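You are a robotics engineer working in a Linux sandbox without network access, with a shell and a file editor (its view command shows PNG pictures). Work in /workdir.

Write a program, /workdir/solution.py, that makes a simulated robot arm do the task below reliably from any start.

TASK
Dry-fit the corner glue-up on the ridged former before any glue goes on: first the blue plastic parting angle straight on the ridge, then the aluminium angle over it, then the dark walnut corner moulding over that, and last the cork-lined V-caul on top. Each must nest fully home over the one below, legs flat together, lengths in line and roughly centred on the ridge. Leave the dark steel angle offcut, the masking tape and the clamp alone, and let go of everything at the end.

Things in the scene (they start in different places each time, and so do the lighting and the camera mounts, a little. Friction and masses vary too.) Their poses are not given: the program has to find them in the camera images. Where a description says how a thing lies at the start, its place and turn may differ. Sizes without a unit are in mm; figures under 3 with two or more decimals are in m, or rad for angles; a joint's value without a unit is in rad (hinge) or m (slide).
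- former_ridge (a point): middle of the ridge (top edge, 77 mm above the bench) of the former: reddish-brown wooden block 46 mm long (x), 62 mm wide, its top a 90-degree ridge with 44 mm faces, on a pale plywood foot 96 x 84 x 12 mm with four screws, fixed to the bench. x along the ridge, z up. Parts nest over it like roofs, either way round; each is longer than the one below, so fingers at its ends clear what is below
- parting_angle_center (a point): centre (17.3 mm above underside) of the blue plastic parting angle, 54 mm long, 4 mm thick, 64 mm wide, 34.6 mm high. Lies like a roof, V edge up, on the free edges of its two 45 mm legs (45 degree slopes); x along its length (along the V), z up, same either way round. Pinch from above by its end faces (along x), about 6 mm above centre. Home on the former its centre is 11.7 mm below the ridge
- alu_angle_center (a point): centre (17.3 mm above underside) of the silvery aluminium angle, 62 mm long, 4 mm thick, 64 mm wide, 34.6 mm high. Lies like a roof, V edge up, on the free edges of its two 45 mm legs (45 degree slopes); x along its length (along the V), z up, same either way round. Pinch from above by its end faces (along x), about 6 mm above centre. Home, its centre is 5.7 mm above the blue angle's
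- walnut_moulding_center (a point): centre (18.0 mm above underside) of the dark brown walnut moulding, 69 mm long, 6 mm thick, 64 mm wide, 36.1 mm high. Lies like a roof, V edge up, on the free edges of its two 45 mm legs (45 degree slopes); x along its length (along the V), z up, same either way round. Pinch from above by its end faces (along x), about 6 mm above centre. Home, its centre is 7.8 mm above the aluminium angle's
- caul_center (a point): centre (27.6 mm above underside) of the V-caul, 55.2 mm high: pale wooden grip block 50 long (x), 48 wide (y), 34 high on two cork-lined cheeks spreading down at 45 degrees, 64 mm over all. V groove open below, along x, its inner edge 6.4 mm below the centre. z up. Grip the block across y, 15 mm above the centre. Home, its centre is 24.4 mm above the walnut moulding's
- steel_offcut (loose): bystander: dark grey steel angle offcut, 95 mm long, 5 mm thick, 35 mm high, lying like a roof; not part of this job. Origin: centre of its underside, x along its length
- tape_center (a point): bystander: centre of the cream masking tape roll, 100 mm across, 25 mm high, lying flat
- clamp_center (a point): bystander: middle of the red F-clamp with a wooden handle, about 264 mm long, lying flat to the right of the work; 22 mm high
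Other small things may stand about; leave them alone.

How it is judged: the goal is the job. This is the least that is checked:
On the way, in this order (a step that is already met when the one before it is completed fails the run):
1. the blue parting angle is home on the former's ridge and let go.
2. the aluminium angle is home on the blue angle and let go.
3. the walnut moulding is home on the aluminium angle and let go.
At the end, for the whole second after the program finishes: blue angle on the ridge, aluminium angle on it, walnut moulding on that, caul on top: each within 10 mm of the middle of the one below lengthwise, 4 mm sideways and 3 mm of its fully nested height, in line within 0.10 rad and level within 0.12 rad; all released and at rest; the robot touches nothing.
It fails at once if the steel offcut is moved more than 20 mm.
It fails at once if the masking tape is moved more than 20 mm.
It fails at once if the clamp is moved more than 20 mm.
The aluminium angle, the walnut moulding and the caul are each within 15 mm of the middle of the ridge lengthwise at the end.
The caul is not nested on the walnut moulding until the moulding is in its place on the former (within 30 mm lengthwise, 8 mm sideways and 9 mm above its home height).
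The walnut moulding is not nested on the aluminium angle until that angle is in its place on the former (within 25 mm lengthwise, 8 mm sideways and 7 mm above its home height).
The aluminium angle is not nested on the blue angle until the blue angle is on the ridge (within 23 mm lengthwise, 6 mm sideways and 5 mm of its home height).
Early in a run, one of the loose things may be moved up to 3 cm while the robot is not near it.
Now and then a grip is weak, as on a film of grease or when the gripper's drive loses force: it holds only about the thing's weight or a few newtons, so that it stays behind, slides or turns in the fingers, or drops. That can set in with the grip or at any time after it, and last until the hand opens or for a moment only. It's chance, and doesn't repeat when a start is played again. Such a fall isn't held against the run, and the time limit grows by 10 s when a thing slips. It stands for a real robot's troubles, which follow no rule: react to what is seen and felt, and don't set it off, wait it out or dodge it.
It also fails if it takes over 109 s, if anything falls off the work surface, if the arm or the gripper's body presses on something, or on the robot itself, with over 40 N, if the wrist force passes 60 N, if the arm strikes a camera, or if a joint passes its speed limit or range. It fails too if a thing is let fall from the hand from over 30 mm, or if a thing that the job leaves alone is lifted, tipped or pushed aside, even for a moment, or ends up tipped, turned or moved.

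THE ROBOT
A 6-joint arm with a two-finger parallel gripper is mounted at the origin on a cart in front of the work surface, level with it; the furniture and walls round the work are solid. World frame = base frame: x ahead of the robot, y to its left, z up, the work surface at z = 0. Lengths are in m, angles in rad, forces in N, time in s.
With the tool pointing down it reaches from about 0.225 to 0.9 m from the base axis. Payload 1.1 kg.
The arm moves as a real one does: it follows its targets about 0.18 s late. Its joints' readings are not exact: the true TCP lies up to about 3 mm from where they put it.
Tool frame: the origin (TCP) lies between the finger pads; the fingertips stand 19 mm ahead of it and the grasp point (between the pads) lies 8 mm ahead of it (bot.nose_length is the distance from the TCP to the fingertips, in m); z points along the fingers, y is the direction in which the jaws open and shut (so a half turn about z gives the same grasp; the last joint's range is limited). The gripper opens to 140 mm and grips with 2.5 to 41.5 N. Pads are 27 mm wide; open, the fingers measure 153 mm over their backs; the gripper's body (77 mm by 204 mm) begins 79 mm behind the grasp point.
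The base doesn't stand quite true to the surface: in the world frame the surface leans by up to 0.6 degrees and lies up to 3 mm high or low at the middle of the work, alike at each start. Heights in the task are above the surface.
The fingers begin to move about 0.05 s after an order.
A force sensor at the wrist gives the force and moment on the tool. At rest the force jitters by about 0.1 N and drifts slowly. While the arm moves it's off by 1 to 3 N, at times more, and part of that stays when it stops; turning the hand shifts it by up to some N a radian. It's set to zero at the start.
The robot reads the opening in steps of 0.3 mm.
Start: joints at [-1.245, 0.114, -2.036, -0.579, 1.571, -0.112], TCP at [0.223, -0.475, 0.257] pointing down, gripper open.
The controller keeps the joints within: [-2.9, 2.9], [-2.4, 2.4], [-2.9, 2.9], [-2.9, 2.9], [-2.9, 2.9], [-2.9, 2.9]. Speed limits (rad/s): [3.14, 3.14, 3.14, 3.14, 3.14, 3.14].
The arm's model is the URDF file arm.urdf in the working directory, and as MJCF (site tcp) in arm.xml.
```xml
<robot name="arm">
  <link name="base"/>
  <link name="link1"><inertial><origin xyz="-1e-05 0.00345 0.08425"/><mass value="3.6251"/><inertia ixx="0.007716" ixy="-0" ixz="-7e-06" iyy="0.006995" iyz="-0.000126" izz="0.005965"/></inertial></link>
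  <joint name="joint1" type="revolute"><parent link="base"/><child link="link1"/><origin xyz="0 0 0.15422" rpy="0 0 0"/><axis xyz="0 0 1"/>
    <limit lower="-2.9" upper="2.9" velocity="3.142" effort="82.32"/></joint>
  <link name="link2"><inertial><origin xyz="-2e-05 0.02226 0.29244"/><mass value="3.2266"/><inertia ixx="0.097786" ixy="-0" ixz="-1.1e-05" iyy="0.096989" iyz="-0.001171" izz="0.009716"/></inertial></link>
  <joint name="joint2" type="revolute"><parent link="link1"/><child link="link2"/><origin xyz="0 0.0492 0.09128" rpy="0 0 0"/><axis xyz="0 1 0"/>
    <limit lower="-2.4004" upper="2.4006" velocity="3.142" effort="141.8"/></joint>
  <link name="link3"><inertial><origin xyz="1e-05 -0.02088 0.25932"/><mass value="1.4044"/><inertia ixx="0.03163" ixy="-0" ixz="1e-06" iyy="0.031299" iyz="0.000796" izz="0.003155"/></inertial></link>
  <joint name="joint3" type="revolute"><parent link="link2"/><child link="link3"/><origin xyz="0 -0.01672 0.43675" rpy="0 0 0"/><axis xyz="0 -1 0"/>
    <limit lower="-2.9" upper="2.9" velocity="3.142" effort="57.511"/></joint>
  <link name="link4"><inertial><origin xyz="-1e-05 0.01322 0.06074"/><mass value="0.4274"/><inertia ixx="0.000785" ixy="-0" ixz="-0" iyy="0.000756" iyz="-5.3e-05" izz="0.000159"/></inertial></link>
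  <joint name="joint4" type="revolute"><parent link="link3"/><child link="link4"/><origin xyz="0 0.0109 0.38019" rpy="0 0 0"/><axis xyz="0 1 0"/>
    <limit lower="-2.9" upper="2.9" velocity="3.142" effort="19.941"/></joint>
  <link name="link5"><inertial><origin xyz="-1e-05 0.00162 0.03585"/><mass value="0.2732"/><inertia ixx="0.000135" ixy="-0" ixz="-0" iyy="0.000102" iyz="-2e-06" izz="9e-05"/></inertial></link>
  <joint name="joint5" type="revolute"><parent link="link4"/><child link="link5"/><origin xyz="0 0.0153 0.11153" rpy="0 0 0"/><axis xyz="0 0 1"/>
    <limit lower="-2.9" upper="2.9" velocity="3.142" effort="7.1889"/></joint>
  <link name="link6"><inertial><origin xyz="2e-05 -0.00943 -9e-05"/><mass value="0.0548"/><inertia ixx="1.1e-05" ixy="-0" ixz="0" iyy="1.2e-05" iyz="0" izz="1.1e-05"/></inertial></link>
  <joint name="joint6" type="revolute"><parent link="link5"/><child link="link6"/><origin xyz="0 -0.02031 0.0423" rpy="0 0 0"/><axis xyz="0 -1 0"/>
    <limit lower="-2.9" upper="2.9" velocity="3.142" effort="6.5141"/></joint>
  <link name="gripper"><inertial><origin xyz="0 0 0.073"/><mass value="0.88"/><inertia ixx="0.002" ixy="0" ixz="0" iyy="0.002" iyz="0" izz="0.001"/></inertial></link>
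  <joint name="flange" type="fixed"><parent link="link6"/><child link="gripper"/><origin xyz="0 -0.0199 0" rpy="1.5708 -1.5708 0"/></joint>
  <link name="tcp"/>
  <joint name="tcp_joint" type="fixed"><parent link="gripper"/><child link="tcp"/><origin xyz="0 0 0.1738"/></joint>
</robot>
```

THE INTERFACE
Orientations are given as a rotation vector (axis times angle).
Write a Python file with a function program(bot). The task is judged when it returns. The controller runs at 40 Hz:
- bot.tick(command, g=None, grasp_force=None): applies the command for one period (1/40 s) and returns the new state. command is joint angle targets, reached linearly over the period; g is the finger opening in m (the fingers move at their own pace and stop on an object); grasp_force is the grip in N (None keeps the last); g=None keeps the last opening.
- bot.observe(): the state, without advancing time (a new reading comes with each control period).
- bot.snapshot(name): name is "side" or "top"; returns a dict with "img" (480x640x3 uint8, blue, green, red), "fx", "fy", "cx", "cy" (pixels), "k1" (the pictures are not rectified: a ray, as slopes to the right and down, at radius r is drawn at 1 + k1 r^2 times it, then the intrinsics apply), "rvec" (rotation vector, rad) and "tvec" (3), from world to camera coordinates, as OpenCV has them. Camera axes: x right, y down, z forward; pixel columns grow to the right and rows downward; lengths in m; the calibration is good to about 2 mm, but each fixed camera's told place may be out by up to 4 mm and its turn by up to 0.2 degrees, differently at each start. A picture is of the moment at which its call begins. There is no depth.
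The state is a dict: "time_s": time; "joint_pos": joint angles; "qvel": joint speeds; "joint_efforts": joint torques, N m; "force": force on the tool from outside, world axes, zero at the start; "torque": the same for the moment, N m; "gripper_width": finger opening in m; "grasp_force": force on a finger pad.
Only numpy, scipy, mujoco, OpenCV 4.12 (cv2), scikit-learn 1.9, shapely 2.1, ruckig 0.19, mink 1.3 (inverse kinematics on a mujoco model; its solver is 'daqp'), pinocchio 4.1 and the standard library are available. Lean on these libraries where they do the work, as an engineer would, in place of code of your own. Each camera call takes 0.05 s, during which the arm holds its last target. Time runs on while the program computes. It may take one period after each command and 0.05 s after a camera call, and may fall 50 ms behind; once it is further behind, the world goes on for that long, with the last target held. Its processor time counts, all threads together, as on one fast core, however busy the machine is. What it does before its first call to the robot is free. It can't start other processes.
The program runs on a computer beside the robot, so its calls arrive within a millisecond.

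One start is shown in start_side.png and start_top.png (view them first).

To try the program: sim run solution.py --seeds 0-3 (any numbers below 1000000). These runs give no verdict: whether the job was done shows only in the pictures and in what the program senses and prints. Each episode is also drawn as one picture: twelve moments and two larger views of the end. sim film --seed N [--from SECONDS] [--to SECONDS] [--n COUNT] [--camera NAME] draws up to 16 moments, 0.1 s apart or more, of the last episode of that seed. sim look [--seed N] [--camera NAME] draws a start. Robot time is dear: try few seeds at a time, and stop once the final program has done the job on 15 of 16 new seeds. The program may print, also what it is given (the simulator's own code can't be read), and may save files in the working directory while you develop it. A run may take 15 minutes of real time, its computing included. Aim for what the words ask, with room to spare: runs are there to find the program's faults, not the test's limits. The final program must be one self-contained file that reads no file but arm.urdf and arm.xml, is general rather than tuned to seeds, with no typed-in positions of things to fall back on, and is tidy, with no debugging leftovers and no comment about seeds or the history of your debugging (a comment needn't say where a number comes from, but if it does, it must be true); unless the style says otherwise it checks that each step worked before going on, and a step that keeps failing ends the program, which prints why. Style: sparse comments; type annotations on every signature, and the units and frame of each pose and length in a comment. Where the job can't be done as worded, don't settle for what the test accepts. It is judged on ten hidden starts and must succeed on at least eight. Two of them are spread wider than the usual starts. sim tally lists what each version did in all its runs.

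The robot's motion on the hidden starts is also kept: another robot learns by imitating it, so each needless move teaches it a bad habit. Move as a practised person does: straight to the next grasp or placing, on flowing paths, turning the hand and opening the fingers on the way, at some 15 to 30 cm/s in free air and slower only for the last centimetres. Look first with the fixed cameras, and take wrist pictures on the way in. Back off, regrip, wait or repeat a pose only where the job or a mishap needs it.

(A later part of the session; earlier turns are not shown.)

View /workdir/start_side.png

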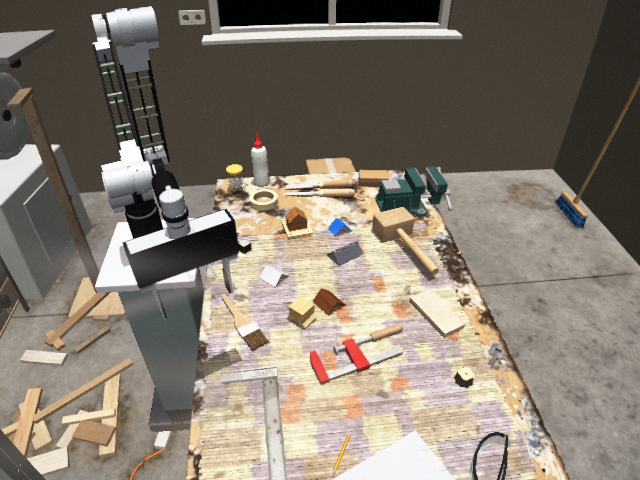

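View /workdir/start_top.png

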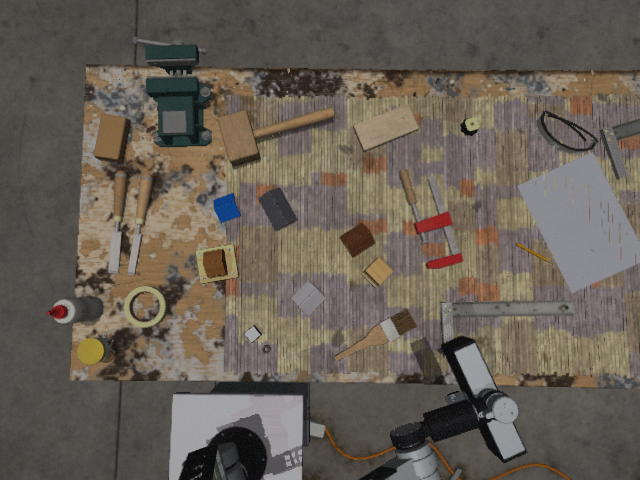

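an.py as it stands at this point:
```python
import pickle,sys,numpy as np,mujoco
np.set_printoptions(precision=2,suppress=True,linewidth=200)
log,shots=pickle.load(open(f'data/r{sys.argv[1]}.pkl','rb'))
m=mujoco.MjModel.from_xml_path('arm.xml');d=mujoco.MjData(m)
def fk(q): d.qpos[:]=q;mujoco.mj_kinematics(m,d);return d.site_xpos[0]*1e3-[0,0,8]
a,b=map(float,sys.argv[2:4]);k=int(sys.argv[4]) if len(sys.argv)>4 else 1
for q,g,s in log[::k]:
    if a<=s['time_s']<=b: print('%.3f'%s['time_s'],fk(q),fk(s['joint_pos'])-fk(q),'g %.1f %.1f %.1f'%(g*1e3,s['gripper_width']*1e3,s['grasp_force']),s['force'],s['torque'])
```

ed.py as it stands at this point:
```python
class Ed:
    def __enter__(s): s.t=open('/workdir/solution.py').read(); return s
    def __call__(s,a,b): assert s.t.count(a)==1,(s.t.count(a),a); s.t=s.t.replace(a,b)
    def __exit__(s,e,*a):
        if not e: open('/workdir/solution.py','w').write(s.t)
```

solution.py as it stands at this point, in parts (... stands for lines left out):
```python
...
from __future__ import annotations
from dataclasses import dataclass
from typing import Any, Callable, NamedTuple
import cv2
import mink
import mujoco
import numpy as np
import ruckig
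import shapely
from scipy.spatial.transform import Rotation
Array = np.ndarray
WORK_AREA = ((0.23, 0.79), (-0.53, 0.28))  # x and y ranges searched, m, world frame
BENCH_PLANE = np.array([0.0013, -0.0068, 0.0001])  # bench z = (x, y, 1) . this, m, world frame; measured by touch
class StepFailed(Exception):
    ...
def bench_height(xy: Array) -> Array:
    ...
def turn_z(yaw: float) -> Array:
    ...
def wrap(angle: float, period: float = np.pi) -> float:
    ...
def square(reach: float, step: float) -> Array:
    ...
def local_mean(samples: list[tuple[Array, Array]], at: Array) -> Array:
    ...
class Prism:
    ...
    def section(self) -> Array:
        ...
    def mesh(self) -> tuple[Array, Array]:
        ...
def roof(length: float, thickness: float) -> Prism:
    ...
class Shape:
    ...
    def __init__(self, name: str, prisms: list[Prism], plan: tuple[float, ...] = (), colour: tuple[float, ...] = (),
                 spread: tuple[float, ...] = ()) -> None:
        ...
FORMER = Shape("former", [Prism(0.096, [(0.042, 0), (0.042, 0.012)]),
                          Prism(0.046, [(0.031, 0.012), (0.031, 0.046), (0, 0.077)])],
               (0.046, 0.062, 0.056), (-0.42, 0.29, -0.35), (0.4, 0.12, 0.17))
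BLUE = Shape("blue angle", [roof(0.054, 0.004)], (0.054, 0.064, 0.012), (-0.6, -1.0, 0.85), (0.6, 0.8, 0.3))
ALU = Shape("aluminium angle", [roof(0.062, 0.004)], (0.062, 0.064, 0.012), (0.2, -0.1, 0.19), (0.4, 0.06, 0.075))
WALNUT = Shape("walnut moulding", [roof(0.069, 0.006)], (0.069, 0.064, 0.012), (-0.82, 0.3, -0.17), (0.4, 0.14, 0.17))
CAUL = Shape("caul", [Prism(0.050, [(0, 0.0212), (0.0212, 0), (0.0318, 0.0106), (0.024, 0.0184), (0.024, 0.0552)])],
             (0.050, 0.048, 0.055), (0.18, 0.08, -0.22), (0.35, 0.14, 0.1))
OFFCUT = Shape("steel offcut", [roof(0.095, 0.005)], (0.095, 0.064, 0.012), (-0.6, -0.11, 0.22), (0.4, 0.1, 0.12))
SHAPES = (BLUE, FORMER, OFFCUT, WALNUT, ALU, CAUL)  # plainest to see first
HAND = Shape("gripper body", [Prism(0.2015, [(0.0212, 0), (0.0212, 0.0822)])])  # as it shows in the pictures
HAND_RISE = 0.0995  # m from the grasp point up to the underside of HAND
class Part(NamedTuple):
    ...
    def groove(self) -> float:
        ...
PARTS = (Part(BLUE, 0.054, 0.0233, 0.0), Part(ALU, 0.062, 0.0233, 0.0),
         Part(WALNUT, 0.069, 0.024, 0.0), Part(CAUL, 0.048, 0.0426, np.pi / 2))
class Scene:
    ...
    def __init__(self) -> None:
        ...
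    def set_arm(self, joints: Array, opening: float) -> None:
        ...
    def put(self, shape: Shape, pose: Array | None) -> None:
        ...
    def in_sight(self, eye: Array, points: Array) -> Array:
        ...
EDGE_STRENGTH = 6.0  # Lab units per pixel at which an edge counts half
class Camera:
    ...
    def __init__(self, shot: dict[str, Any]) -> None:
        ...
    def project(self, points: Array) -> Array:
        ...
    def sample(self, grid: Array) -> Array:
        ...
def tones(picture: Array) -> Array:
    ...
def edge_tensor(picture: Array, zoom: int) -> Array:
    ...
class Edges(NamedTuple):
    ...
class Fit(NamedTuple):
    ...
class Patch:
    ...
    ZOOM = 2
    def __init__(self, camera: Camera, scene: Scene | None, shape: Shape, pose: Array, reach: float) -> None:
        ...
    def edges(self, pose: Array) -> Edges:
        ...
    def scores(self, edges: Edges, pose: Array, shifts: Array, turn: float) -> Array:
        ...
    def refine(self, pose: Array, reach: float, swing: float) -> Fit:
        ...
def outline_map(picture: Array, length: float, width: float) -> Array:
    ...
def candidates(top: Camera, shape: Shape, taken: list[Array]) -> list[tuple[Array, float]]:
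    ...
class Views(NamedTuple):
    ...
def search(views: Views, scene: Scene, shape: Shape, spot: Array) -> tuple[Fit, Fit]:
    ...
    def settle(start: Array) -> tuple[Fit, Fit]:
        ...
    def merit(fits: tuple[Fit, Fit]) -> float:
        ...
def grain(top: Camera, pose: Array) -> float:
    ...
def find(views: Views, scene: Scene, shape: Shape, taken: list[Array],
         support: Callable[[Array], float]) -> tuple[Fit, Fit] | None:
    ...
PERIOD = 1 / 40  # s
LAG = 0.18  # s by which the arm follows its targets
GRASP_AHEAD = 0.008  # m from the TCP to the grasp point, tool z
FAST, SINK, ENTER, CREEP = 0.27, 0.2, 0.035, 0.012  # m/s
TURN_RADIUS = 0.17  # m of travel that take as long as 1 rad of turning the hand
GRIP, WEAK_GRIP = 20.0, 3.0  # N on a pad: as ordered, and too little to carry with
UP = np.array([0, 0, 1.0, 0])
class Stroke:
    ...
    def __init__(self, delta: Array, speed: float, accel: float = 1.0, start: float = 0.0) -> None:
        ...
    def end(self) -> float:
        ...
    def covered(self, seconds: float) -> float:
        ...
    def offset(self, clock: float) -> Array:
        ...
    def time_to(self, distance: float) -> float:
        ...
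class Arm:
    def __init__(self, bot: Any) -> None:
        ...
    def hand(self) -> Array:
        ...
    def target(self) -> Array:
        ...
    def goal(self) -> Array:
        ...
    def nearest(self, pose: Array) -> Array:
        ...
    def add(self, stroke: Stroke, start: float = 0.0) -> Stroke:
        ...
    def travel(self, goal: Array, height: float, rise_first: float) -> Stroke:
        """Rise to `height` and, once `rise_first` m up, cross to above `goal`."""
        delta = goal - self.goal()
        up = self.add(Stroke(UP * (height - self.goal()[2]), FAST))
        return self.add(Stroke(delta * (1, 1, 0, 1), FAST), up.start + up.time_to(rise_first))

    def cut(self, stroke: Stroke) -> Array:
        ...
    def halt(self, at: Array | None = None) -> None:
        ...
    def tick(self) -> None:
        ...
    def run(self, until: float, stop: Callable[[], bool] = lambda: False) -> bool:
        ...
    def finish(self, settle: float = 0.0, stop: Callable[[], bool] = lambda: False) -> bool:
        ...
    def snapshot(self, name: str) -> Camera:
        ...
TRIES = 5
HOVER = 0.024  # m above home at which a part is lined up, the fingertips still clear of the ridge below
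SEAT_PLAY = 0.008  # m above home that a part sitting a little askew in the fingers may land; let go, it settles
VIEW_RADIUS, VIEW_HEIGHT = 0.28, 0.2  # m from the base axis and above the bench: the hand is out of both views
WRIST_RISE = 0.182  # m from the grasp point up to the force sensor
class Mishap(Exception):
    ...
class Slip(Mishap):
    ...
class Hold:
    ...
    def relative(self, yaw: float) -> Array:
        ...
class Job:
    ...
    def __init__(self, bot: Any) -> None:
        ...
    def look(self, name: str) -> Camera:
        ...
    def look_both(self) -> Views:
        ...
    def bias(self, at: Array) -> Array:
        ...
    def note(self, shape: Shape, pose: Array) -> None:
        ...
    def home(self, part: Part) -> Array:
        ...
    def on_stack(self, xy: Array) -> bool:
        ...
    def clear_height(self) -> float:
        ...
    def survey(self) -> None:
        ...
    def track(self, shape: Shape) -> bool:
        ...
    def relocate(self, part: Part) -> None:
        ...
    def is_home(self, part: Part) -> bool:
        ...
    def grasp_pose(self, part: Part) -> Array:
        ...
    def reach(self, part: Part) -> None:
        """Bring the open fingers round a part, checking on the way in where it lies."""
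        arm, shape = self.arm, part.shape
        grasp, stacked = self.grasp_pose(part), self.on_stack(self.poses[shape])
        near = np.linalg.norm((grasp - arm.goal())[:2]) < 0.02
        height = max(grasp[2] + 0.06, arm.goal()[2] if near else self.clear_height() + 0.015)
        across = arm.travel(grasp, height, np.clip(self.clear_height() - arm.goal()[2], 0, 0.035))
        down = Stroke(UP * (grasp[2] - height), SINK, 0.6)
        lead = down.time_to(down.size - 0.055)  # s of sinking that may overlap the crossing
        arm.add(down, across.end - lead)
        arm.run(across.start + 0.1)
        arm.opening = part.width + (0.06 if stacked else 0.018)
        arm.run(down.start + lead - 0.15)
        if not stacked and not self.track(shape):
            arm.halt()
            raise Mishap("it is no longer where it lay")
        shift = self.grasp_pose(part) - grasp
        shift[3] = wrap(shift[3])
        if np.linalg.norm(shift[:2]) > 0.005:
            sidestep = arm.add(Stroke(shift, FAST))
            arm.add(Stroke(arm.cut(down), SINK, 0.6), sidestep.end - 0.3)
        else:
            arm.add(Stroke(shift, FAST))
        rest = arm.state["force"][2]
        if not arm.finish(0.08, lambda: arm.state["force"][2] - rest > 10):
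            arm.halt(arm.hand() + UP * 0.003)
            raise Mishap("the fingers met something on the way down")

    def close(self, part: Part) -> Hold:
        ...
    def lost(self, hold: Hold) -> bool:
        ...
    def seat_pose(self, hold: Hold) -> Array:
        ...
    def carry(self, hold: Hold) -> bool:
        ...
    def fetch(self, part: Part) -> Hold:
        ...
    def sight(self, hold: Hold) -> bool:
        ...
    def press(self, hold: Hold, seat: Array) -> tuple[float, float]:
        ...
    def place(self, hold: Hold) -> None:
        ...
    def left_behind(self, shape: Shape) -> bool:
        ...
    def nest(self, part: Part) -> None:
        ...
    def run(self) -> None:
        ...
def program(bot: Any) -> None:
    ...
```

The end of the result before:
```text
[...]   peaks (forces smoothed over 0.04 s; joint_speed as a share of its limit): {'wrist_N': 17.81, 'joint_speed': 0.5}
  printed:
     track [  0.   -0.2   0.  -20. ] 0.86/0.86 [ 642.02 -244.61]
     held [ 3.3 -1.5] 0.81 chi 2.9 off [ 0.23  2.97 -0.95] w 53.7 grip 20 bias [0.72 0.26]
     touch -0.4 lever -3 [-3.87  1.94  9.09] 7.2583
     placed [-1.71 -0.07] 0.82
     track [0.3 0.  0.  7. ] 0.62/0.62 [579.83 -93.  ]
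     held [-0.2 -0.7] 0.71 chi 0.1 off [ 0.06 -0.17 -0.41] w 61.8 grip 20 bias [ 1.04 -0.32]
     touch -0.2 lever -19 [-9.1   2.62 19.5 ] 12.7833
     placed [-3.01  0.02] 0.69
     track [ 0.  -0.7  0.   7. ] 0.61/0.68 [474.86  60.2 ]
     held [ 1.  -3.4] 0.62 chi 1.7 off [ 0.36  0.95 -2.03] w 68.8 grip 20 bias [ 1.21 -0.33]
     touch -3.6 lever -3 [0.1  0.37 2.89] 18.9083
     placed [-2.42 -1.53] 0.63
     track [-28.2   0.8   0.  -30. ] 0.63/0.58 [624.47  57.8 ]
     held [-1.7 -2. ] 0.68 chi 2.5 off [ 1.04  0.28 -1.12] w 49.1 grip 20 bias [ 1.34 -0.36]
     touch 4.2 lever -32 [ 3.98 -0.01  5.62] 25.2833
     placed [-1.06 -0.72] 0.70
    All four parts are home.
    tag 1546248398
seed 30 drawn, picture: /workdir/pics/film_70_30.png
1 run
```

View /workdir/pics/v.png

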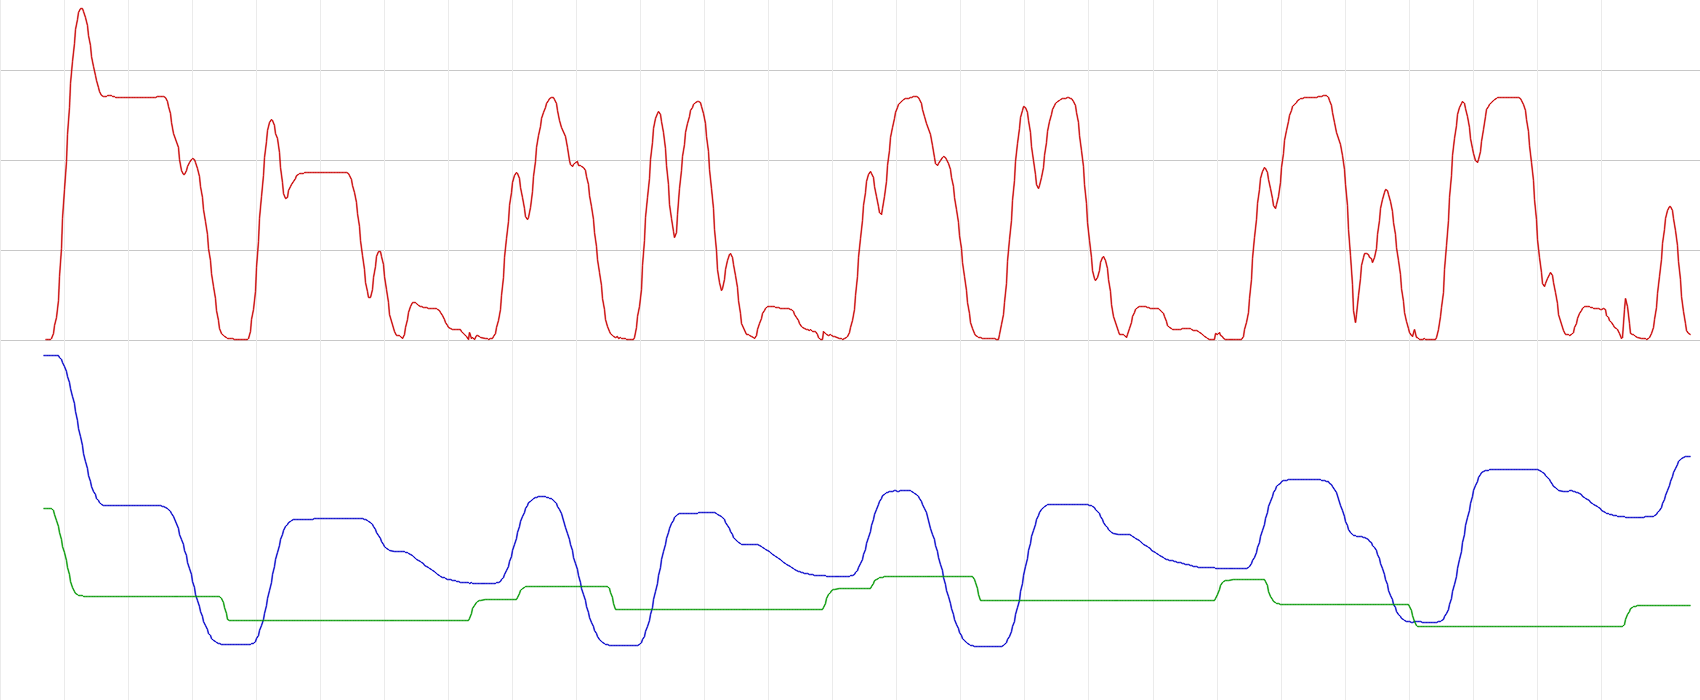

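```bash
cd /workdir; python an.py 1546248398 17.6 19.0 3 | cut -c1-100; echo; python an.py 1546248398 25.15 25.7 | cut -c1-100
```

```text
17.658 [ 434.85 -137.11  105.36] [ 1.07 -0.22  5.51] g 54.0 68.8 20.0 [-0.79 -2.13 -0.05] [ 0.04 -0.
17.733 [ 434.85 -137.11  102.74] [ 0.57 -0.07  5.95] g 54.0 68.8 20.0 [-0.91 -1.98  0.03] [ 0.05 -0.
17.808 [ 434.85 -137.11  100.11] [0.21 0.02 5.85] g 54.0 68.8 20.0 [-1.17 -2.12 -0.36] [ 0.03 -0.02 
17.883 [ 434.85 -137.11   97.49] [0.04 0.03 5.7 ] g 54.0 68.8 20.0 [-0.93 -2.03 -0.5 ] [ 0.04 -0.02 
17.958 [ 434.85 -137.11   94.86] [-0.    0.02  5.63] g 54.0 68.8 20.0 [-0.69 -1.93 -0.35] [ 0.03 -0.
18.033 [ 434.85 -137.11   92.5 ] [-0.01  0.    5.37] g 54.0 68.8 20.0 [-0.71 -2.23 -0.2 ] [ 0.03 -0.
18.108 [ 434.85 -137.11   91.44] [-0.03  0.    3.85] g 54.0 68.8 20.0 [-0.88 -2.09 -0.56] [ 0.03 -0.
18.183 [ 434.85 -137.11   90.54] [-0.13  0.05  2.57] g 54.0 68.8 20.0 [-0.67 -2.17 -0.68] [ 0.05 -0.
18.258 [ 434.85 -137.11   89.64] [ 0.05 -0.03  2.2 ] g 54.0 68.8 20.0 [-0.39 -2.43 -0.51] [ 0.03 -0.
18.333 [ 434.85 -137.11   88.74] [ 0.16 -0.12  2.22] g 54.0 68.8 20.0 [-1.39 -2.24  0.97] [0.04 0.08
18.408 [ 434.85 -137.11   87.84] [ 0.18 -0.12  2.28] g 54.0 68.8 20.0 [-1.58 -2.2   1.09] [0.05 0.08
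18.483 [ 434.85 -137.11   86.94] [ 0.15 -0.12  2.26] g 54.0 68.8 20.0 [-1.66 -2.27  0.97] [0.06 0.07
18.558 [ 434.85 -137.11   86.04] [ 0.12 -0.1   2.2 ] g 54.0 68.8 20.0 [-1.4  -2.6   1.13] [0.05 0.06
18.633 [ 434.85 -137.11   85.57] [ 0.21 -0.11  1.8 ] g 54.0 68.8 20.0 [-1.01 -1.81  2.32] [0.16 0.07
18.708 [ 434.85 -137.11   85.57] [ 0.29 -0.14  1.03] g 54.0 68.8 20.0 [-0.96 -1.38  2.27] [ 0.18 -0.
18.783 [ 434.85 -137.11   85.57] [ 0.28 -0.14  0.52] g 54.0 68.8 20.0 [-0.98 -1.6   1.91] [ 0.13 -0.
18.858 [ 434.85 -137.11   85.64] [ 0.26 -0.14  0.26] g 54.0 68.8 20.0 [-0.9  -1.79  1.97] [ 0.11 -0.
18.933 [ 434.85 -137.11   85.64] [ 0.26 -0.14  0.22] g 84.8 68.8 20.0 [-0.86 -1.93  2.08] [ 0.1  -0.

25.158 [ 436.   -137.43  123.07] [ 1.18 -0.79  3.8 ] g 33.0 49.1 19.5 [2.28 0.36 1.05] [ 0.08 -0.52 
25.183 [ 436.   -137.43  122.77] [ 1.42 -0.83  3.78] g 33.0 49.1 19.5 [2.52 0.45 1.15] [ 0.09 -0.59 
25.208 [ 436.   -137.43  122.47] [ 1.63 -0.87  3.8 ] g 33.0 49.1 19.5 [3.07 0.85 1.78] [ 0.08 -0.66 
25.233 [ 436.   -137.43  125.97] [ 1.82 -0.89  0.05] g 33.0 49.1 19.5 [3.24 0.85 2.43] [ 0.09 -0.73 
25.258 [ 436.   -137.43  125.97] [ 1.97 -0.91 -0.18] g 33.0 49.1 19.5 [3.64 0.55 2.89] [ 0.08 -0.81 
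25.283 [ 436.   -137.43  125.97] [ 2.07 -0.91 -0.33] g 33.0 49.1 19.5 [4.07 0.33 3.29] [ 0.07 -0.91 
25.308 [ 436.   -137.43  125.97] [ 2.08 -0.88 -0.32] g 65.1 49.1 19.4 [4.21 0.35 2.53] [ 0.06 -0.98 
25.333 [ 436.   -137.43  125.97] [ 2.05 -0.83 -0.27] g 65.1 49.1 19.4 [5.22 0.47 1.  ] [-0.   -1.17 
25.358 [ 436.   -137.43  125.97] [ 1.27 -0.8  -0.61] g 65.1 50.7 0.0 [-0.11  0.64 -0.07] [-0.05  0.0
25.383 [ 436.   -137.43  125.97] [ 0.34 -0.38 -1.12] g 65.1 53.9 0.0 [0.32 1.23 0.09] [-0.01  0.03  
25.408 [ 436.   -137.43  125.97] [-0.42 -0.03 -1.52] g 65.1 58.0 0.0 [ 0.34  0.71 -0.49] [-0.01  0.0
25.433 [ 436.   -137.43  125.97] [-0.83  0.16 -1.64] g 65.1 60.7 0.0 [ 0.29  0.75 -0.52] [-0.    0.0
25.458 [ 436.   -137.43  125.97] [-0.98  0.23 -1.58] g 65.1 62.6 0.0 [ 0.35  0.53 -0.48] [0.01 0.03 
25.483 [ 436.   -137.43  125.97] [-0.97  0.23 -1.43] g 65.1 63.7 0.0 [ 0.71  0.46 -0.31] [-0.01  0.0
25.508 [ 436.   -137.43  125.97] [-0.95  0.22 -1.28] g 65.1 64.2 0.0 [ 0.64  0.55 -0.08] [-0.01  0.0
25.533 [ 436.   -137.43  125.97] [-0.96  0.22 -1.17] g 65.1 64.5 0.0 [ 0.67  0.6  -0.12] [-0.02  0.0
25.558 [ 436.   -137.43  125.97] [-0.97  0.23 -1.09] g 65.1 64.8 0.0 [0.71 0.58 0.09] [-0.01  0.    
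25.633 [ 436.   -137.43  125.99] [-1.    0.24 -0.96] g 65.1 65.0 0.0 [ 0.6   0.6  -0.05] [-0.02  0.0
25.658 [ 436.   -137.43  126.14] [-1.    0.24 -1.07] g 65.1 65.0 0.0 [ 0.57  0.39 -0.07] [-0.    0. 
25.683 [ 436.   -137.43  126.54] [-1.    0.24 -1.44] g 65.1 65.0 0.0 [ 0.68  0.54 -0.11] [-0.03  0.0
```

```bash
cd /workdir; python - <<'E'
from ed import Ed
with Ed() as rep:
    rep('''        """Rise to `height` and, once `rise_first` m up, cross to above `goal`."""
        delta = goal - self.goal()
        up = self.add(Stroke(UP * (height - self.goal()[2]), FAST))
        return self.add(Stroke(delta * (1, 1, 0, 1), FAST), up.start + up.time_to(rise_first))
''','''        """Go to `height` over `goal`, starting across once `rise_first` m up; returns the crossing stroke."""
        up = self.add(Stroke(UP * max(height - self.goal()[2], 0.0), FAST))
        delta = np.array([goal[0], goal[1], height, goal[3]]) - self.goal()
        return self.add(Stroke(delta, FAST), up.start + up.time_to(rise_first))
''')
    rep('arm.run(across.start + 0.1)','arm.run(across.start + LAG)')
E
cp solution.py solution_dbg.py; sed -i '/#DBG/d' solution.py; awk 'length>120' solution.py; wc -l solution.py; sed -n '/^class Views/,$p' solution.py
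```

```text
818 solution.py
class Views(NamedTuple):
    top: Camera
    side: Camera
    gap: Array  # rough guess at a pose in the side view less the same in the top view


def search(views: Views, scene: Scene, shape: Shape, spot: Array) -> tuple[Fit, Fit]:
    """Fit a shape standing near a point, at any yaw, in each of the two pictures."""
    top, side, gap = views
    above, aside = Patch(top, scene, shape, spot, 0.03), Patch(side, scene, shape, spot + gap[:3], 0.03)
    shifts, slack = square(0.018, 0.002), np.ones((11, 11), np.uint8)  # the cameras disagree by some mm
    best, best_total = np.append(spot, 0.0), 0.0
    for yaw in np.arange(0, np.pi, np.pi / 8):
        pose = np.append(spot, yaw)
        edges_above, edges_aside = above.edges(pose), aside.edges(pose + gap)
        for turn in (-np.pi / 24, 0.0, np.pi / 24):
            total = cv2.dilate(aside.scores(edges_aside, pose + gap, shifts, turn).reshape(19, 19), slack).ravel()
            total += above.scores(edges_above, pose, shifts, turn)
            if total.max() > best_total:
                best, best_total = pose + np.append(shifts[total.argmax()], turn), total.max()

    def settle(start: Array) -> tuple[Fit, Fit]:
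        fit = above.refine(start, 0.003, 0.1)
        return fit, aside.refine(fit.pose + gap, 0.018, 0.0)

    def merit(fits: tuple[Fit, Fit]) -> float:
        return fits[0].score + fits[1].score + (0.3 * grain(top, fits[0].pose) if shape is CAUL else 0.0)

    if shape not in (ALU, CAUL):
        return settle(best)
    return max(settle(best), settle(best + (0, 0, 0, np.pi / 2)), key=merit)  # these two look square from above


def grain(top: Camera, pose: Array) -> float:
    """How the grain on the caul's nearly square top runs: 1 along this pose's x, as it should, to -1 across."""
    face = top.sample((square(0.018, 0.002) @ turn_z(pose[3]).T + pose[:3] + (0, 0, CAUL.height)).reshape(19, 19, 3))
    along, across = (np.median(np.abs(g)) for g in np.gradient(cv2.blur(face.sum(-1, np.float32), (3, 3))))
    return float((across - along) / (across + along + 0.1))


def find(views: Views, scene: Scene, shape: Shape, taken: list[Array],
         support: Callable[[Array], float]) -> tuple[Fit, Fit] | None:
    """A shape's fits in both pictures, if it is seen; `support` gives the height it would stand at over (x, y)."""
    best, best_merit = None, 0.38
    for xy, misfit in candidates(views.top, shape, taken):
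        fits = search(views, scene, shape, np.append(xy, support(xy)))
        low, high = sorted(fit.score for fit in fits)
        merit = 0.65 * low + 0.35 * high - 0.025 * misfit
        if merit > best_merit:
            best, best_merit = fits, merit
        if best_merit > 0.54:
            break
    scene.put(shape, best[1].pose if best else None)
    return best


# ---------------------------------------------------------------- arm

PERIOD = 1 / 40  # s
LAG = 0.18  # s by which the arm follows its targets
GRASP_AHEAD = 0.008  # m from the TCP to the grasp point, tool z
FAST, SINK, ENTER, CREEP = 0.27, 0.2, 0.035, 0.012  # m/s
TURN_RADIUS = 0.17  # m of travel that take as long as 1 rad of turning the hand
GRIP, WEAK_GRIP = 20.0, 3.0  # N on a pad: as ordered, and too little to carry with
UP = np.array([0, 0, 1.0, 0])


class Stroke:
    """A straight jerk-limited change of the hand pose; strokes that overlap in time add up to a curve."""

    def __init__(self, delta: Array, speed: float, accel: float = 1.0, start: float = 0.0) -> None:
        self.delta, self.start = delta, start
        self.size = max(float(np.linalg.norm(delta[:3])), abs(delta[3]) * TURN_RADIUS, 1e-6)  # m
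        request, self.path = ruckig.InputParameter(1), ruckig.Trajectory(1)
        request.target_position = [self.size]
        request.max_velocity, request.max_acceleration, request.max_jerk = [speed], [accel], [8.0]
        ruckig.Ruckig(1).calculate(request, self.path)

    @property
    def end(self) -> float:
        return self.start + self.path.duration

    def covered(self, seconds: float) -> float:
        return self.path.at_time(min(max(seconds, 0.0), self.path.duration))[0][0]

    def offset(self, clock: float) -> Array:
        return self.delta * self.covered(clock - self.start) / self.size

    def time_to(self, distance: float) -> float:
        """Seconds the stroke takes over its first `distance` m."""
        times = np.arange(0, self.path.duration, PERIOD / 2)
        return next((t for t in times if self.covered(t) >= distance), self.path.duration)


class Arm:
    def __init__(self, bot: Any) -> None:
        model = mujoco.MjModel.from_xml_path("arm.xml")
        self.solver, self.sensed = mink.Configuration(model), mink.Configuration(model)
        self.task = mink.FrameTask("tcp", "site", position_cost=1.0, orientation_cost=0.3)
        self.bot, self.state = bot, bot.observe()
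        self.solver.update(self.state["joint_pos"])
        self.opening = self.state["gripper_width"]  # m, as ordered
        self.clock = 0.0  # s along the strokes
        self.strokes: list[Stroke] = []
        self.origin = np.zeros(4)  # hand pose that the strokes add to
        self.origin = self.hand()

    def hand(self) -> Array:
        """The hand pose as the joints read."""
        self.sensed.update(self.state["joint_pos"])
        frame = self.sensed.get_transform_frame_to_world("tcp", "site").as_matrix()
        turned = wrap(np.arctan2(frame[1, 1], frame[0, 1]) - self.origin[3], 2 * np.pi)
        return np.append(frame[:3, 3] + GRASP_AHEAD * frame[:3, 2], self.origin[3] + turned)

    def target(self) -> Array:
        return self.origin + sum(s.offset(self.clock) for s in self.strokes)

    def goal(self) -> Array:
        return self.origin + sum(s.delta for s in self.strokes)

    def nearest(self, pose: Array) -> Array:
        """The same grasp, with the half turn that is least work and within the last joint's range."""
        now = self.target()
        swing = np.arctan2(pose[1], pose[0]) - np.arctan2(now[1], now[0])
        turns = wrap(pose[3] - now[3]) + np.pi * np.arange(-1, 2)
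        wrist = np.abs(self.solver.q[5] + swing - turns)
        cost = np.abs(turns) + 0.3 * wrist + 10 * (wrist > 2.6)
        return np.append(pose[:3], now[3] + turns[cost.argmin()])

    def add(self, stroke: Stroke, start: float = 0.0) -> Stroke:
        stroke.start = max(start, self.clock)
        self.strokes.append(stroke)
        return stroke

    def travel(self, goal: Array, height: float, rise_first: float) -> Stroke:
        """Go to `height` over `goal`, starting across once `rise_first` m up; returns the crossing stroke."""
        up = self.add(Stroke(UP * max(height - self.goal()[2], 0.0), FAST))
        delta = np.array([goal[0], goal[1], height, goal[3]]) - self.goal()
        return self.add(Stroke(delta, FAST), up.start + up.time_to(rise_first))

    def cut(self, stroke: Stroke) -> Array:
        """End one stroke where it has got to; returns what was left of it."""
        if stroke in self.strokes:
            self.origin = self.origin + stroke.offset(self.clock)
            self.strokes.remove(stroke)
        return stroke.delta - stroke.offset(self.clock)

    def halt(self, at: Array | None = None) -> None:
        self.origin, self.strokes = self.target() if at is None else at, []

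    def tick(self) -> None:
        self.clock += PERIOD
        self.origin = self.origin + sum(s.delta for s in self.strokes if s.end <= self.clock)
        self.strokes = [s for s in self.strokes if s.end > self.clock]
        pose = self.target()
        down = mink.SO3.from_matrix(turn_z(pose[3]) @ np.array([[0, 1, 0], [1, 0, 0], [0, 0, -1.0]]))
        self.task.set_target(mink.SE3.from_rotation_and_translation(down, pose[:3] + (0, 0, GRASP_AHEAD)))
        for _ in range(2):
            self.solver.integrate_inplace(mink.solve_ik(self.solver, [self.task], 1.0, "daqp", damping=1e-8), 1.0)
        self.state = self.bot.tick(self.solver.q, self.opening, GRIP)

    def run(self, until: float, stop: Callable[[], bool] = lambda: False) -> bool:
        """Play the strokes up to a clock time; False if `stop` came true first."""
        while self.clock < until:
            self.tick()
            if stop():
                return False
        return True

    def finish(self, settle: float = 0.0, stop: Callable[[], bool] = lambda: False) -> bool:
        return self.run(max([self.clock] + [s.end for s in self.strokes]) + settle, stop)

    def snapshot(self, name: str) -> Camera:
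        """Take a picture, stepping ahead before and after it so that a moving arm keeps its pace."""
        moving = bool(self.strokes)
        if moving:
            self.clock += PERIOD
            self.tick()
        self.state = self.bot.observe()
        shot = self.bot.snapshot(name)
        self.clock += PERIOD * moving
        return Camera(shot)


# ---------------------------------------------------------------- job

TRIES = 5
HOVER = 0.024  # m above home at which a part is lined up, the fingertips still clear of the ridge below
SEAT_PLAY = 0.008  # m above home that a part sitting a little askew in the fingers may land; let go, it settles
VIEW_RADIUS, VIEW_HEIGHT = 0.28, 0.2  # m from the base axis and above the bench: the hand is out of both views
WRIST_RISE = 0.182  # m from the grasp point up to the force sensor


class Mishap(Exception):
    """The part is not where it should be, and has to be looked for and taken again."""


class Slip(Mishap):
    """The part has left the fingers."""


@dataclass
class Hold:
    """A part in the hand."""
    part: Part
    width: float  # m, as read
    offset: Array  # m from the grasp point to the part's origin: along the jaws' travel, across it, and up
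    jaw_turn: float  # rad from the part's length to the jaws' travel

    def relative(self, yaw: float) -> Array:
        """The part's pose less the hand's, with the hand at this yaw."""
        return np.append(turn_z(yaw) @ self.offset, -self.jaw_turn)


class Job:
    """Things' poses are kept as the side camera has them; less `bias`, they are where the arm finds them."""

    def __init__(self, bot: Any) -> None:
        self.scene, self.arm = Scene(), Arm(bot)
        self.poses: dict[Shape, Array] = {}
        self.scores: dict[Shape, float] = {}  # side-view score of each thing where it was found
        self.gaps: list[tuple[Array, Array]] = []  # places, and the pose there in the side view less that in the top
        self.biases: list[tuple[Array, Array]] = []  # places, and the hand there in the side view less its reading
        self.ridge = np.zeros(4)  # pose of the middle of the stack's top edge

    def look(self, name: str) -> Camera:
        camera = self.arm.snapshot(name)
        self.scene.set_arm(self.arm.state["joint_pos"], self.arm.state["gripper_width"])
        if name == "side":
            body = self.arm.hand() + UP * HAND_RISE
            guess, reach = (body + self.bias(body), 0.009) if self.biases else (body, 0.021)
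            fit = Patch(camera, None, HAND, guess, reach).refine(guess, reach, 0.0)
            if fit.score > 0.5:
                self.biases.append((body, fit.pose - body))
        return camera

    def look_both(self) -> Views:
        top, side = self.look("top"), self.look("side")
        if not self.biases:
            raise StepFailed(f"cannot see the {HAND.name}")
        return Views(top, side, self.bias(self.arm.hand()))

    def bias(self, at: Array) -> Array:
        return local_mean(self.biases, at)

    def note(self, shape: Shape, pose: Array) -> None:
        self.poses[shape] = pose
        self.scene.put(shape, pose)

    def home(self, part: Part) -> Array:
        return self.ridge - UP * part.groove

    def on_stack(self, xy: Array) -> bool:
        return bool(np.linalg.norm(xy[:2] - self.ridge[:2]) < 0.04)

    def clear_height(self) -> float:
        """Height of the grasp point at which empty fingers pass over the stack and everything else, m."""
        return self.ridge[2] + 0.04

    def survey(self) -> None:
        for _ in range(3):
            views = self.look_both()
            fits: dict[Shape, tuple[Fit, Fit]] = {}
            for shape in SHAPES:
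                if found := find(views, self.scene, shape, [f[0].pose for f in fits.values()], bench_height):
                    fits[shape] = found
            missing = [shape.name for shape in SHAPES if shape not in fits and shape is not OFFCUT]
            if not missing:
                break
        else:
            raise StepFailed(f"cannot see the {' or the '.join(missing)}")
        self.gaps = [(above.pose, aside.pose - above.pose) for above, aside in fits.values()]
        for shape, (above, aside) in fits.items():
            self.note(shape, 0.6 * (above.pose + local_mean(self.gaps, above.pose)) + 0.4 * aside.pose)
            self.scores[shape] = aside.score
        self.ridge = self.poses[FORMER] + UP * FORMER.height

    def track(self, shape: Shape) -> bool:
        """Check in the side view that a thing on the bench is still there, following it if it has been shifted."""
        pose = self.poses[shape]
        patch = Patch(self.look("side"), self.scene, shape, pose, 0.04)
        fit = patch.refine(pose, 0.0045, 0.05)
        if fit.score < 0.9 * self.scores[shape]:
            fit = patch.refine(pose, 0.036, 0.25)
        seen = fit.score > max(0.75 * self.scores[shape], 0.46)
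        shifted = np.linalg.norm((fit.pose - pose)[:2]) > 0.004 or abs(fit.pose[3] - pose[3]) > 0.055
        self.note(shape, fit.pose if seen and shifted else pose)
        return seen

    def relocate(self, part: Part) -> None:
        """Draw the hand back out of the cameras' way and find a part again, on the bench or on the stack."""
        arm, shape = self.arm, part.shape
        taken = [p for other, p in self.poses.items() if other is not shape and not self.on_stack(p)]
        for bearing in (np.arctan2(arm.goal()[1], arm.goal()[0]), -1.2, -0.6):
            spot = np.append(turn_z(bearing) @ (VIEW_RADIUS, 0, 0), arm.goal()[3])
            arm.travel(arm.nearest(spot), VIEW_HEIGHT, max(self.clear_height() - arm.goal()[2], 0))
            arm.finish(LAG)
            fits = find(self.look_both(), self.scene, shape, taken,
                        lambda xy: self.home(part)[2] if self.on_stack(xy) else bench_height(xy))
            if fits:
                self.note(shape, fits[0].pose + local_mean(self.gaps, fits[0].pose))
                self.scores[shape] = fits[1].score
                return
        raise StepFailed(f"cannot find the {shape.name} lying V edge up")

    def is_home(self, part: Part) -> bool:
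        pose, turn = self.poses[part.shape], turn_z(self.ridge[3])
        along, sideways, _ = (pose - self.ridge)[:3] @ turn
        off_middle = (pose - self.poses[FORMER])[:3] @ turn[:, 0]
        return (max(abs(along), abs(off_middle)) < 0.006 and abs(sideways) < 0.0025
                and abs(wrap(pose[3] - self.ridge[3])) < 0.06)

    def grasp_pose(self, part: Part) -> Array:
        pose = self.poses[part.shape]
        if self.on_stack(pose) and part.shape is not CAUL:
            pose = self.home(part) + UP * 0.002  # closing over the ridge's middle centres the part
        return self.arm.nearest(pose - self.bias(pose) + (0, 0, part.grip_height, part.jaw_turn))

    def reach(self, part: Part) -> None:
        """Bring the open fingers round a part, checking on the way in where it lies."""
        arm, shape = self.arm, part.shape
        grasp, stacked = self.grasp_pose(part), self.on_stack(self.poses[shape])
        near = np.linalg.norm((grasp - arm.goal())[:2]) < 0.02
        height = max(grasp[2] + 0.06, arm.goal()[2] if near else self.clear_height() + 0.015)
        across = arm.travel(grasp, height, np.clip(self.clear_height() - arm.goal()[2], 0, 0.035))
        down = Stroke(UP * (grasp[2] - height), SINK, 0.6)
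        lead = down.time_to(down.size - 0.055)  # s of sinking that may overlap the crossing
        arm.add(down, across.end - lead)
        arm.run(across.start + LAG)
        arm.opening = part.width + (0.06 if stacked else 0.018)
        arm.run(down.start + lead - 0.15)
        if not stacked and not self.track(shape):
            arm.halt()
            raise Mishap("it is no longer where it lay")
        shift = self.grasp_pose(part) - grasp
        shift[3] = wrap(shift[3])
        if np.linalg.norm(shift[:2]) > 0.005:
            sidestep = arm.add(Stroke(shift, FAST))
            arm.add(Stroke(arm.cut(down), SINK, 0.6), sidestep.end - 0.3)
        else:
            arm.add(Stroke(shift, FAST))
        rest = arm.state["force"][2]
        if not arm.finish(0.08, lambda: arm.state["force"][2] - rest > 10):
            arm.halt(arm.hand() + UP * 0.003)
            raise Mishap("the fingers met something on the way down")

    def close(self, part: Part) -> Hold:
        arm = self.arm
        arm.opening = part.width - 0.015
        arm.run(arm.clock + 0.7, lambda: arm.state["gripper_width"] < part.width + 0.002)
        arm.finish(0.1)
        width, hand, pose = arm.state["gripper_width"], arm.hand(), self.poses[part.shape]
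        if abs(width - part.width) > 0.004:
            raise Mishap(f"the fingers closed to {width * 1000:.0f} mm")
        offset = (pose - self.bias(pose) - hand)[:3] @ turn_z(hand[3])
        return Hold(part, width, offset * (0, 1, 1), part.jaw_turn)

    def lost(self, hold: Hold) -> bool:
        return self.arm.state["gripper_width"] < hold.width - 0.006

    def seat_pose(self, hold: Hold) -> Array:
        """The hand pose that puts the held part home."""
        hand = self.arm.nearest(self.home(hold.part) + (0, 0, 0, hold.jaw_turn))
        return hand - self.bias(hand) - hold.relative(hand[3]) * (1, 1, 1, 0)

    def carry(self, hold: Hold) -> bool:
        """Bring the part to just over its home; False if the grip felt weak at lift-off and it was put back."""
        arm, start, hover = self.arm, self.arm.goal(), self.seat_pose(hold) + UP * HOVER
        way = hover - start
        distance = np.linalg.norm(way[:2])
        arch = hold.part.groove - 0.004 if distance > 0.02 or abs(way[3]) > 0.5 else 0.0
        overlap = np.clip(0.4 * (distance - 0.09), 0.015, 0.055)  # m of the rise that may overlap the crossing
        across = arm.travel(hover, hover[2] + arch, way[2] + arch - overlap)
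        arm.add(Stroke(UP * -arch, SINK, 0.6), across.end - 0.2)
        if not arm.run(arm.clock + 0.3, lambda: arm.state["grasp_force"] < WEAK_GRIP):
            arm.halt()
            arm.add(Stroke(start - arm.goal(), SINK))
            arm.finish(LAG)
            return False
        if not arm.finish(0.1, lambda: self.lost(hold)):
            arm.halt()
            raise Slip("it slipped from the fingers")
        return True

    def fetch(self, part: Part) -> Hold:
        self.reach(part)
        opening = self.arm.opening
        for _ in range(TRIES):
            hold = self.close(part)
            if self.carry(hold):
                return hold
            print(f"{part.shape.name}: the grip is weak, gripping again")
            self.arm.opening = opening
            self.arm.finish(0.25)
        raise Mishap("the grip stays weak")

    def sight(self, hold: Hold) -> bool:
        """Correct the hold from the side view (a Kalman step); False if the part is not about where expected."""
        camera, hand = self.look("side"), self.arm.hand()
        expected = hand + self.bias(hand) + hold.relative(hand[3])
        fit = Patch(camera, self.scene, hold.part.shape, expected, 0.009).refine(expected, 0.009, 0.0)
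        gaze = camera.eye - expected[:3]
        model = np.column_stack([np.eye(2), -gaze[:2] / gaze[2]]) @ turn_z(hand[3])  # level shift seen per offset
        prior = np.diag([0.0009, 0.002, 0.002]) ** 2
        spread = model @ prior @ model.T + np.diag([0.0007, 0.0012]) ** 2
        surprise = (fit.pose - expected)[:2]
        weighted = np.linalg.solve(spread, surprise)
        if fit.score < 0.48 or surprise @ weighted > 14:
            return False
        hold.offset += prior @ model.T @ weighted
        return True

    def press(self, hold: Hold, seat: Array) -> tuple[float, float]:
        """Lower the part until it is felt to land: how far above `seat`, and how far out along the jaws, in m."""
        arm, rest = self.arm, self.arm.state
        arm.add(Stroke((seat - arm.goal()) * (1, 1, 0, 1), SINK))
        brisk = max(arm.goal()[2] - seat[2] - 0.003, 0.0)  # m at ENTER speed; the rest, to 4 mm past home, at CREEP
        arm.add(Stroke(UP * -brisk * (1 - CREEP / ENTER), ENTER - CREEP))
        arm.add(Stroke(UP * (seat[2] - 0.004 - arm.goal()[2]), CREEP))
        arm.finish(LAG, lambda: arm.state["force"][2] - rest["force"][2] > 4 or self.lost(hold))
        early = arm.hand()[2] - seat[2]
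        arm.halt(arm.target() + UP * (arm.hand()[2] - arm.target()[2] - 0.0003))
        arm.finish(0.05)
        if self.lost(hold):
            raise Slip("it slipped from the fingers")
        force = arm.state["force"] - rest["force"]
        moment = arm.state["torque"] - rest["torque"] + np.cross((0, 0, WRIST_RISE), force)
        lever = -moment @ turn_z(seat[3])[:, 1] / max(force[2], 1.0)
        return early, lever

    def place(self, hold: Hold) -> None:
        """Seat the part, let go, and check that it was both felt and seen to be home."""
        arm, part = self.arm, hold.part
        sighted = self.sight(hold)
        seat = self.seat_pose(hold)
        for _ in range(4):
            early, lever = self.press(hold, seat)
            if part.shape is CAUL and hold.jaw_turn and hold.width > 0.0495 and early > 0.014:
                print("caul: held by its ends and landing crosswise, turning it")
                hold.jaw_turn = 0.0
                self.carry(hold)
                seat = self.seat_pose(hold)
            elif part.shape is not CAUL and sighted and early > SEAT_PLAY:
                print(f"{part.shape.name}: a finger landed on the ridge below, shifting along it")
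                seat[:3] += 0.004 * np.sign(lever) * turn_z(seat[3])[:, 0]
                arm.add(Stroke(UP * 0.006, SINK))
                arm.finish(LAG)
            else:
                break
        else:
            raise StepFailed(f"the {part.shape.name} keeps landing {early * 1000:.0f} mm above its home")
        arm.opening = hold.width + 0.016
        arm.finish(0.25)
        home = self.home(part)
        fit = Patch(self.look("side"), self.scene, part.shape, home, 0.009).refine(home, 0.009, 0.0)
        sideways = abs((fit.pose - home)[:3] @ turn_z(home[3])[:, 1])
        self.note(part.shape, home)
        if early > (SEAT_PLAY if sighted else 0.003) or fit.score < 0.45 or sideways > 0.003:
            raise Mishap("it may not be fully home")

    def left_behind(self, shape: Shape) -> bool:
        """Whether a part that slipped as it was lifted is seen still lying under the hand."""
        pose = self.poses[shape]
        return np.linalg.norm((self.arm.hand() - pose)[:2]) < 0.03 and not self.on_stack(pose) and self.track(shape)

    def nest(self, part: Part) -> None:
        for _ in range(TRIES):
            try:
                self.place(self.fetch(part))
                return
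            except Mishap as mishap:
                trouble = mishap
            print(f"{part.shape.name}: {trouble}, looking again")
            self.arm.opening = max(self.arm.opening, part.width + 0.018)
            self.arm.finish(0.3)
            if not (isinstance(trouble, Slip) and self.left_behind(part.shape)):
                self.relocate(part)
                if self.is_home(part):
                    return
        raise StepFailed(f"the {part.shape.name} is not home after {TRIES} tries: {trouble}")

    def run(self) -> None:
        self.survey()
        for part in PARTS:
            self.nest(part)
            length = turn_z(self.ridge[3])[:, 0]
            self.ridge[:3] += length * (length @ (self.poses[part.shape] - self.ridge)[:3])
            self.ridge[2] += part.shape.height - part.groove
        self.arm.add(Stroke(UP * max(self.clear_height() - self.arm.goal()[2], 0.0), SINK))
        self.arm.finish(LAG)


def program(bot: Any) -> None:
    try:
        Job(bot).run()
        print("All four parts are home.")
    except StepFailed as failure:
        print(f"Stopped: {failure}.")
```

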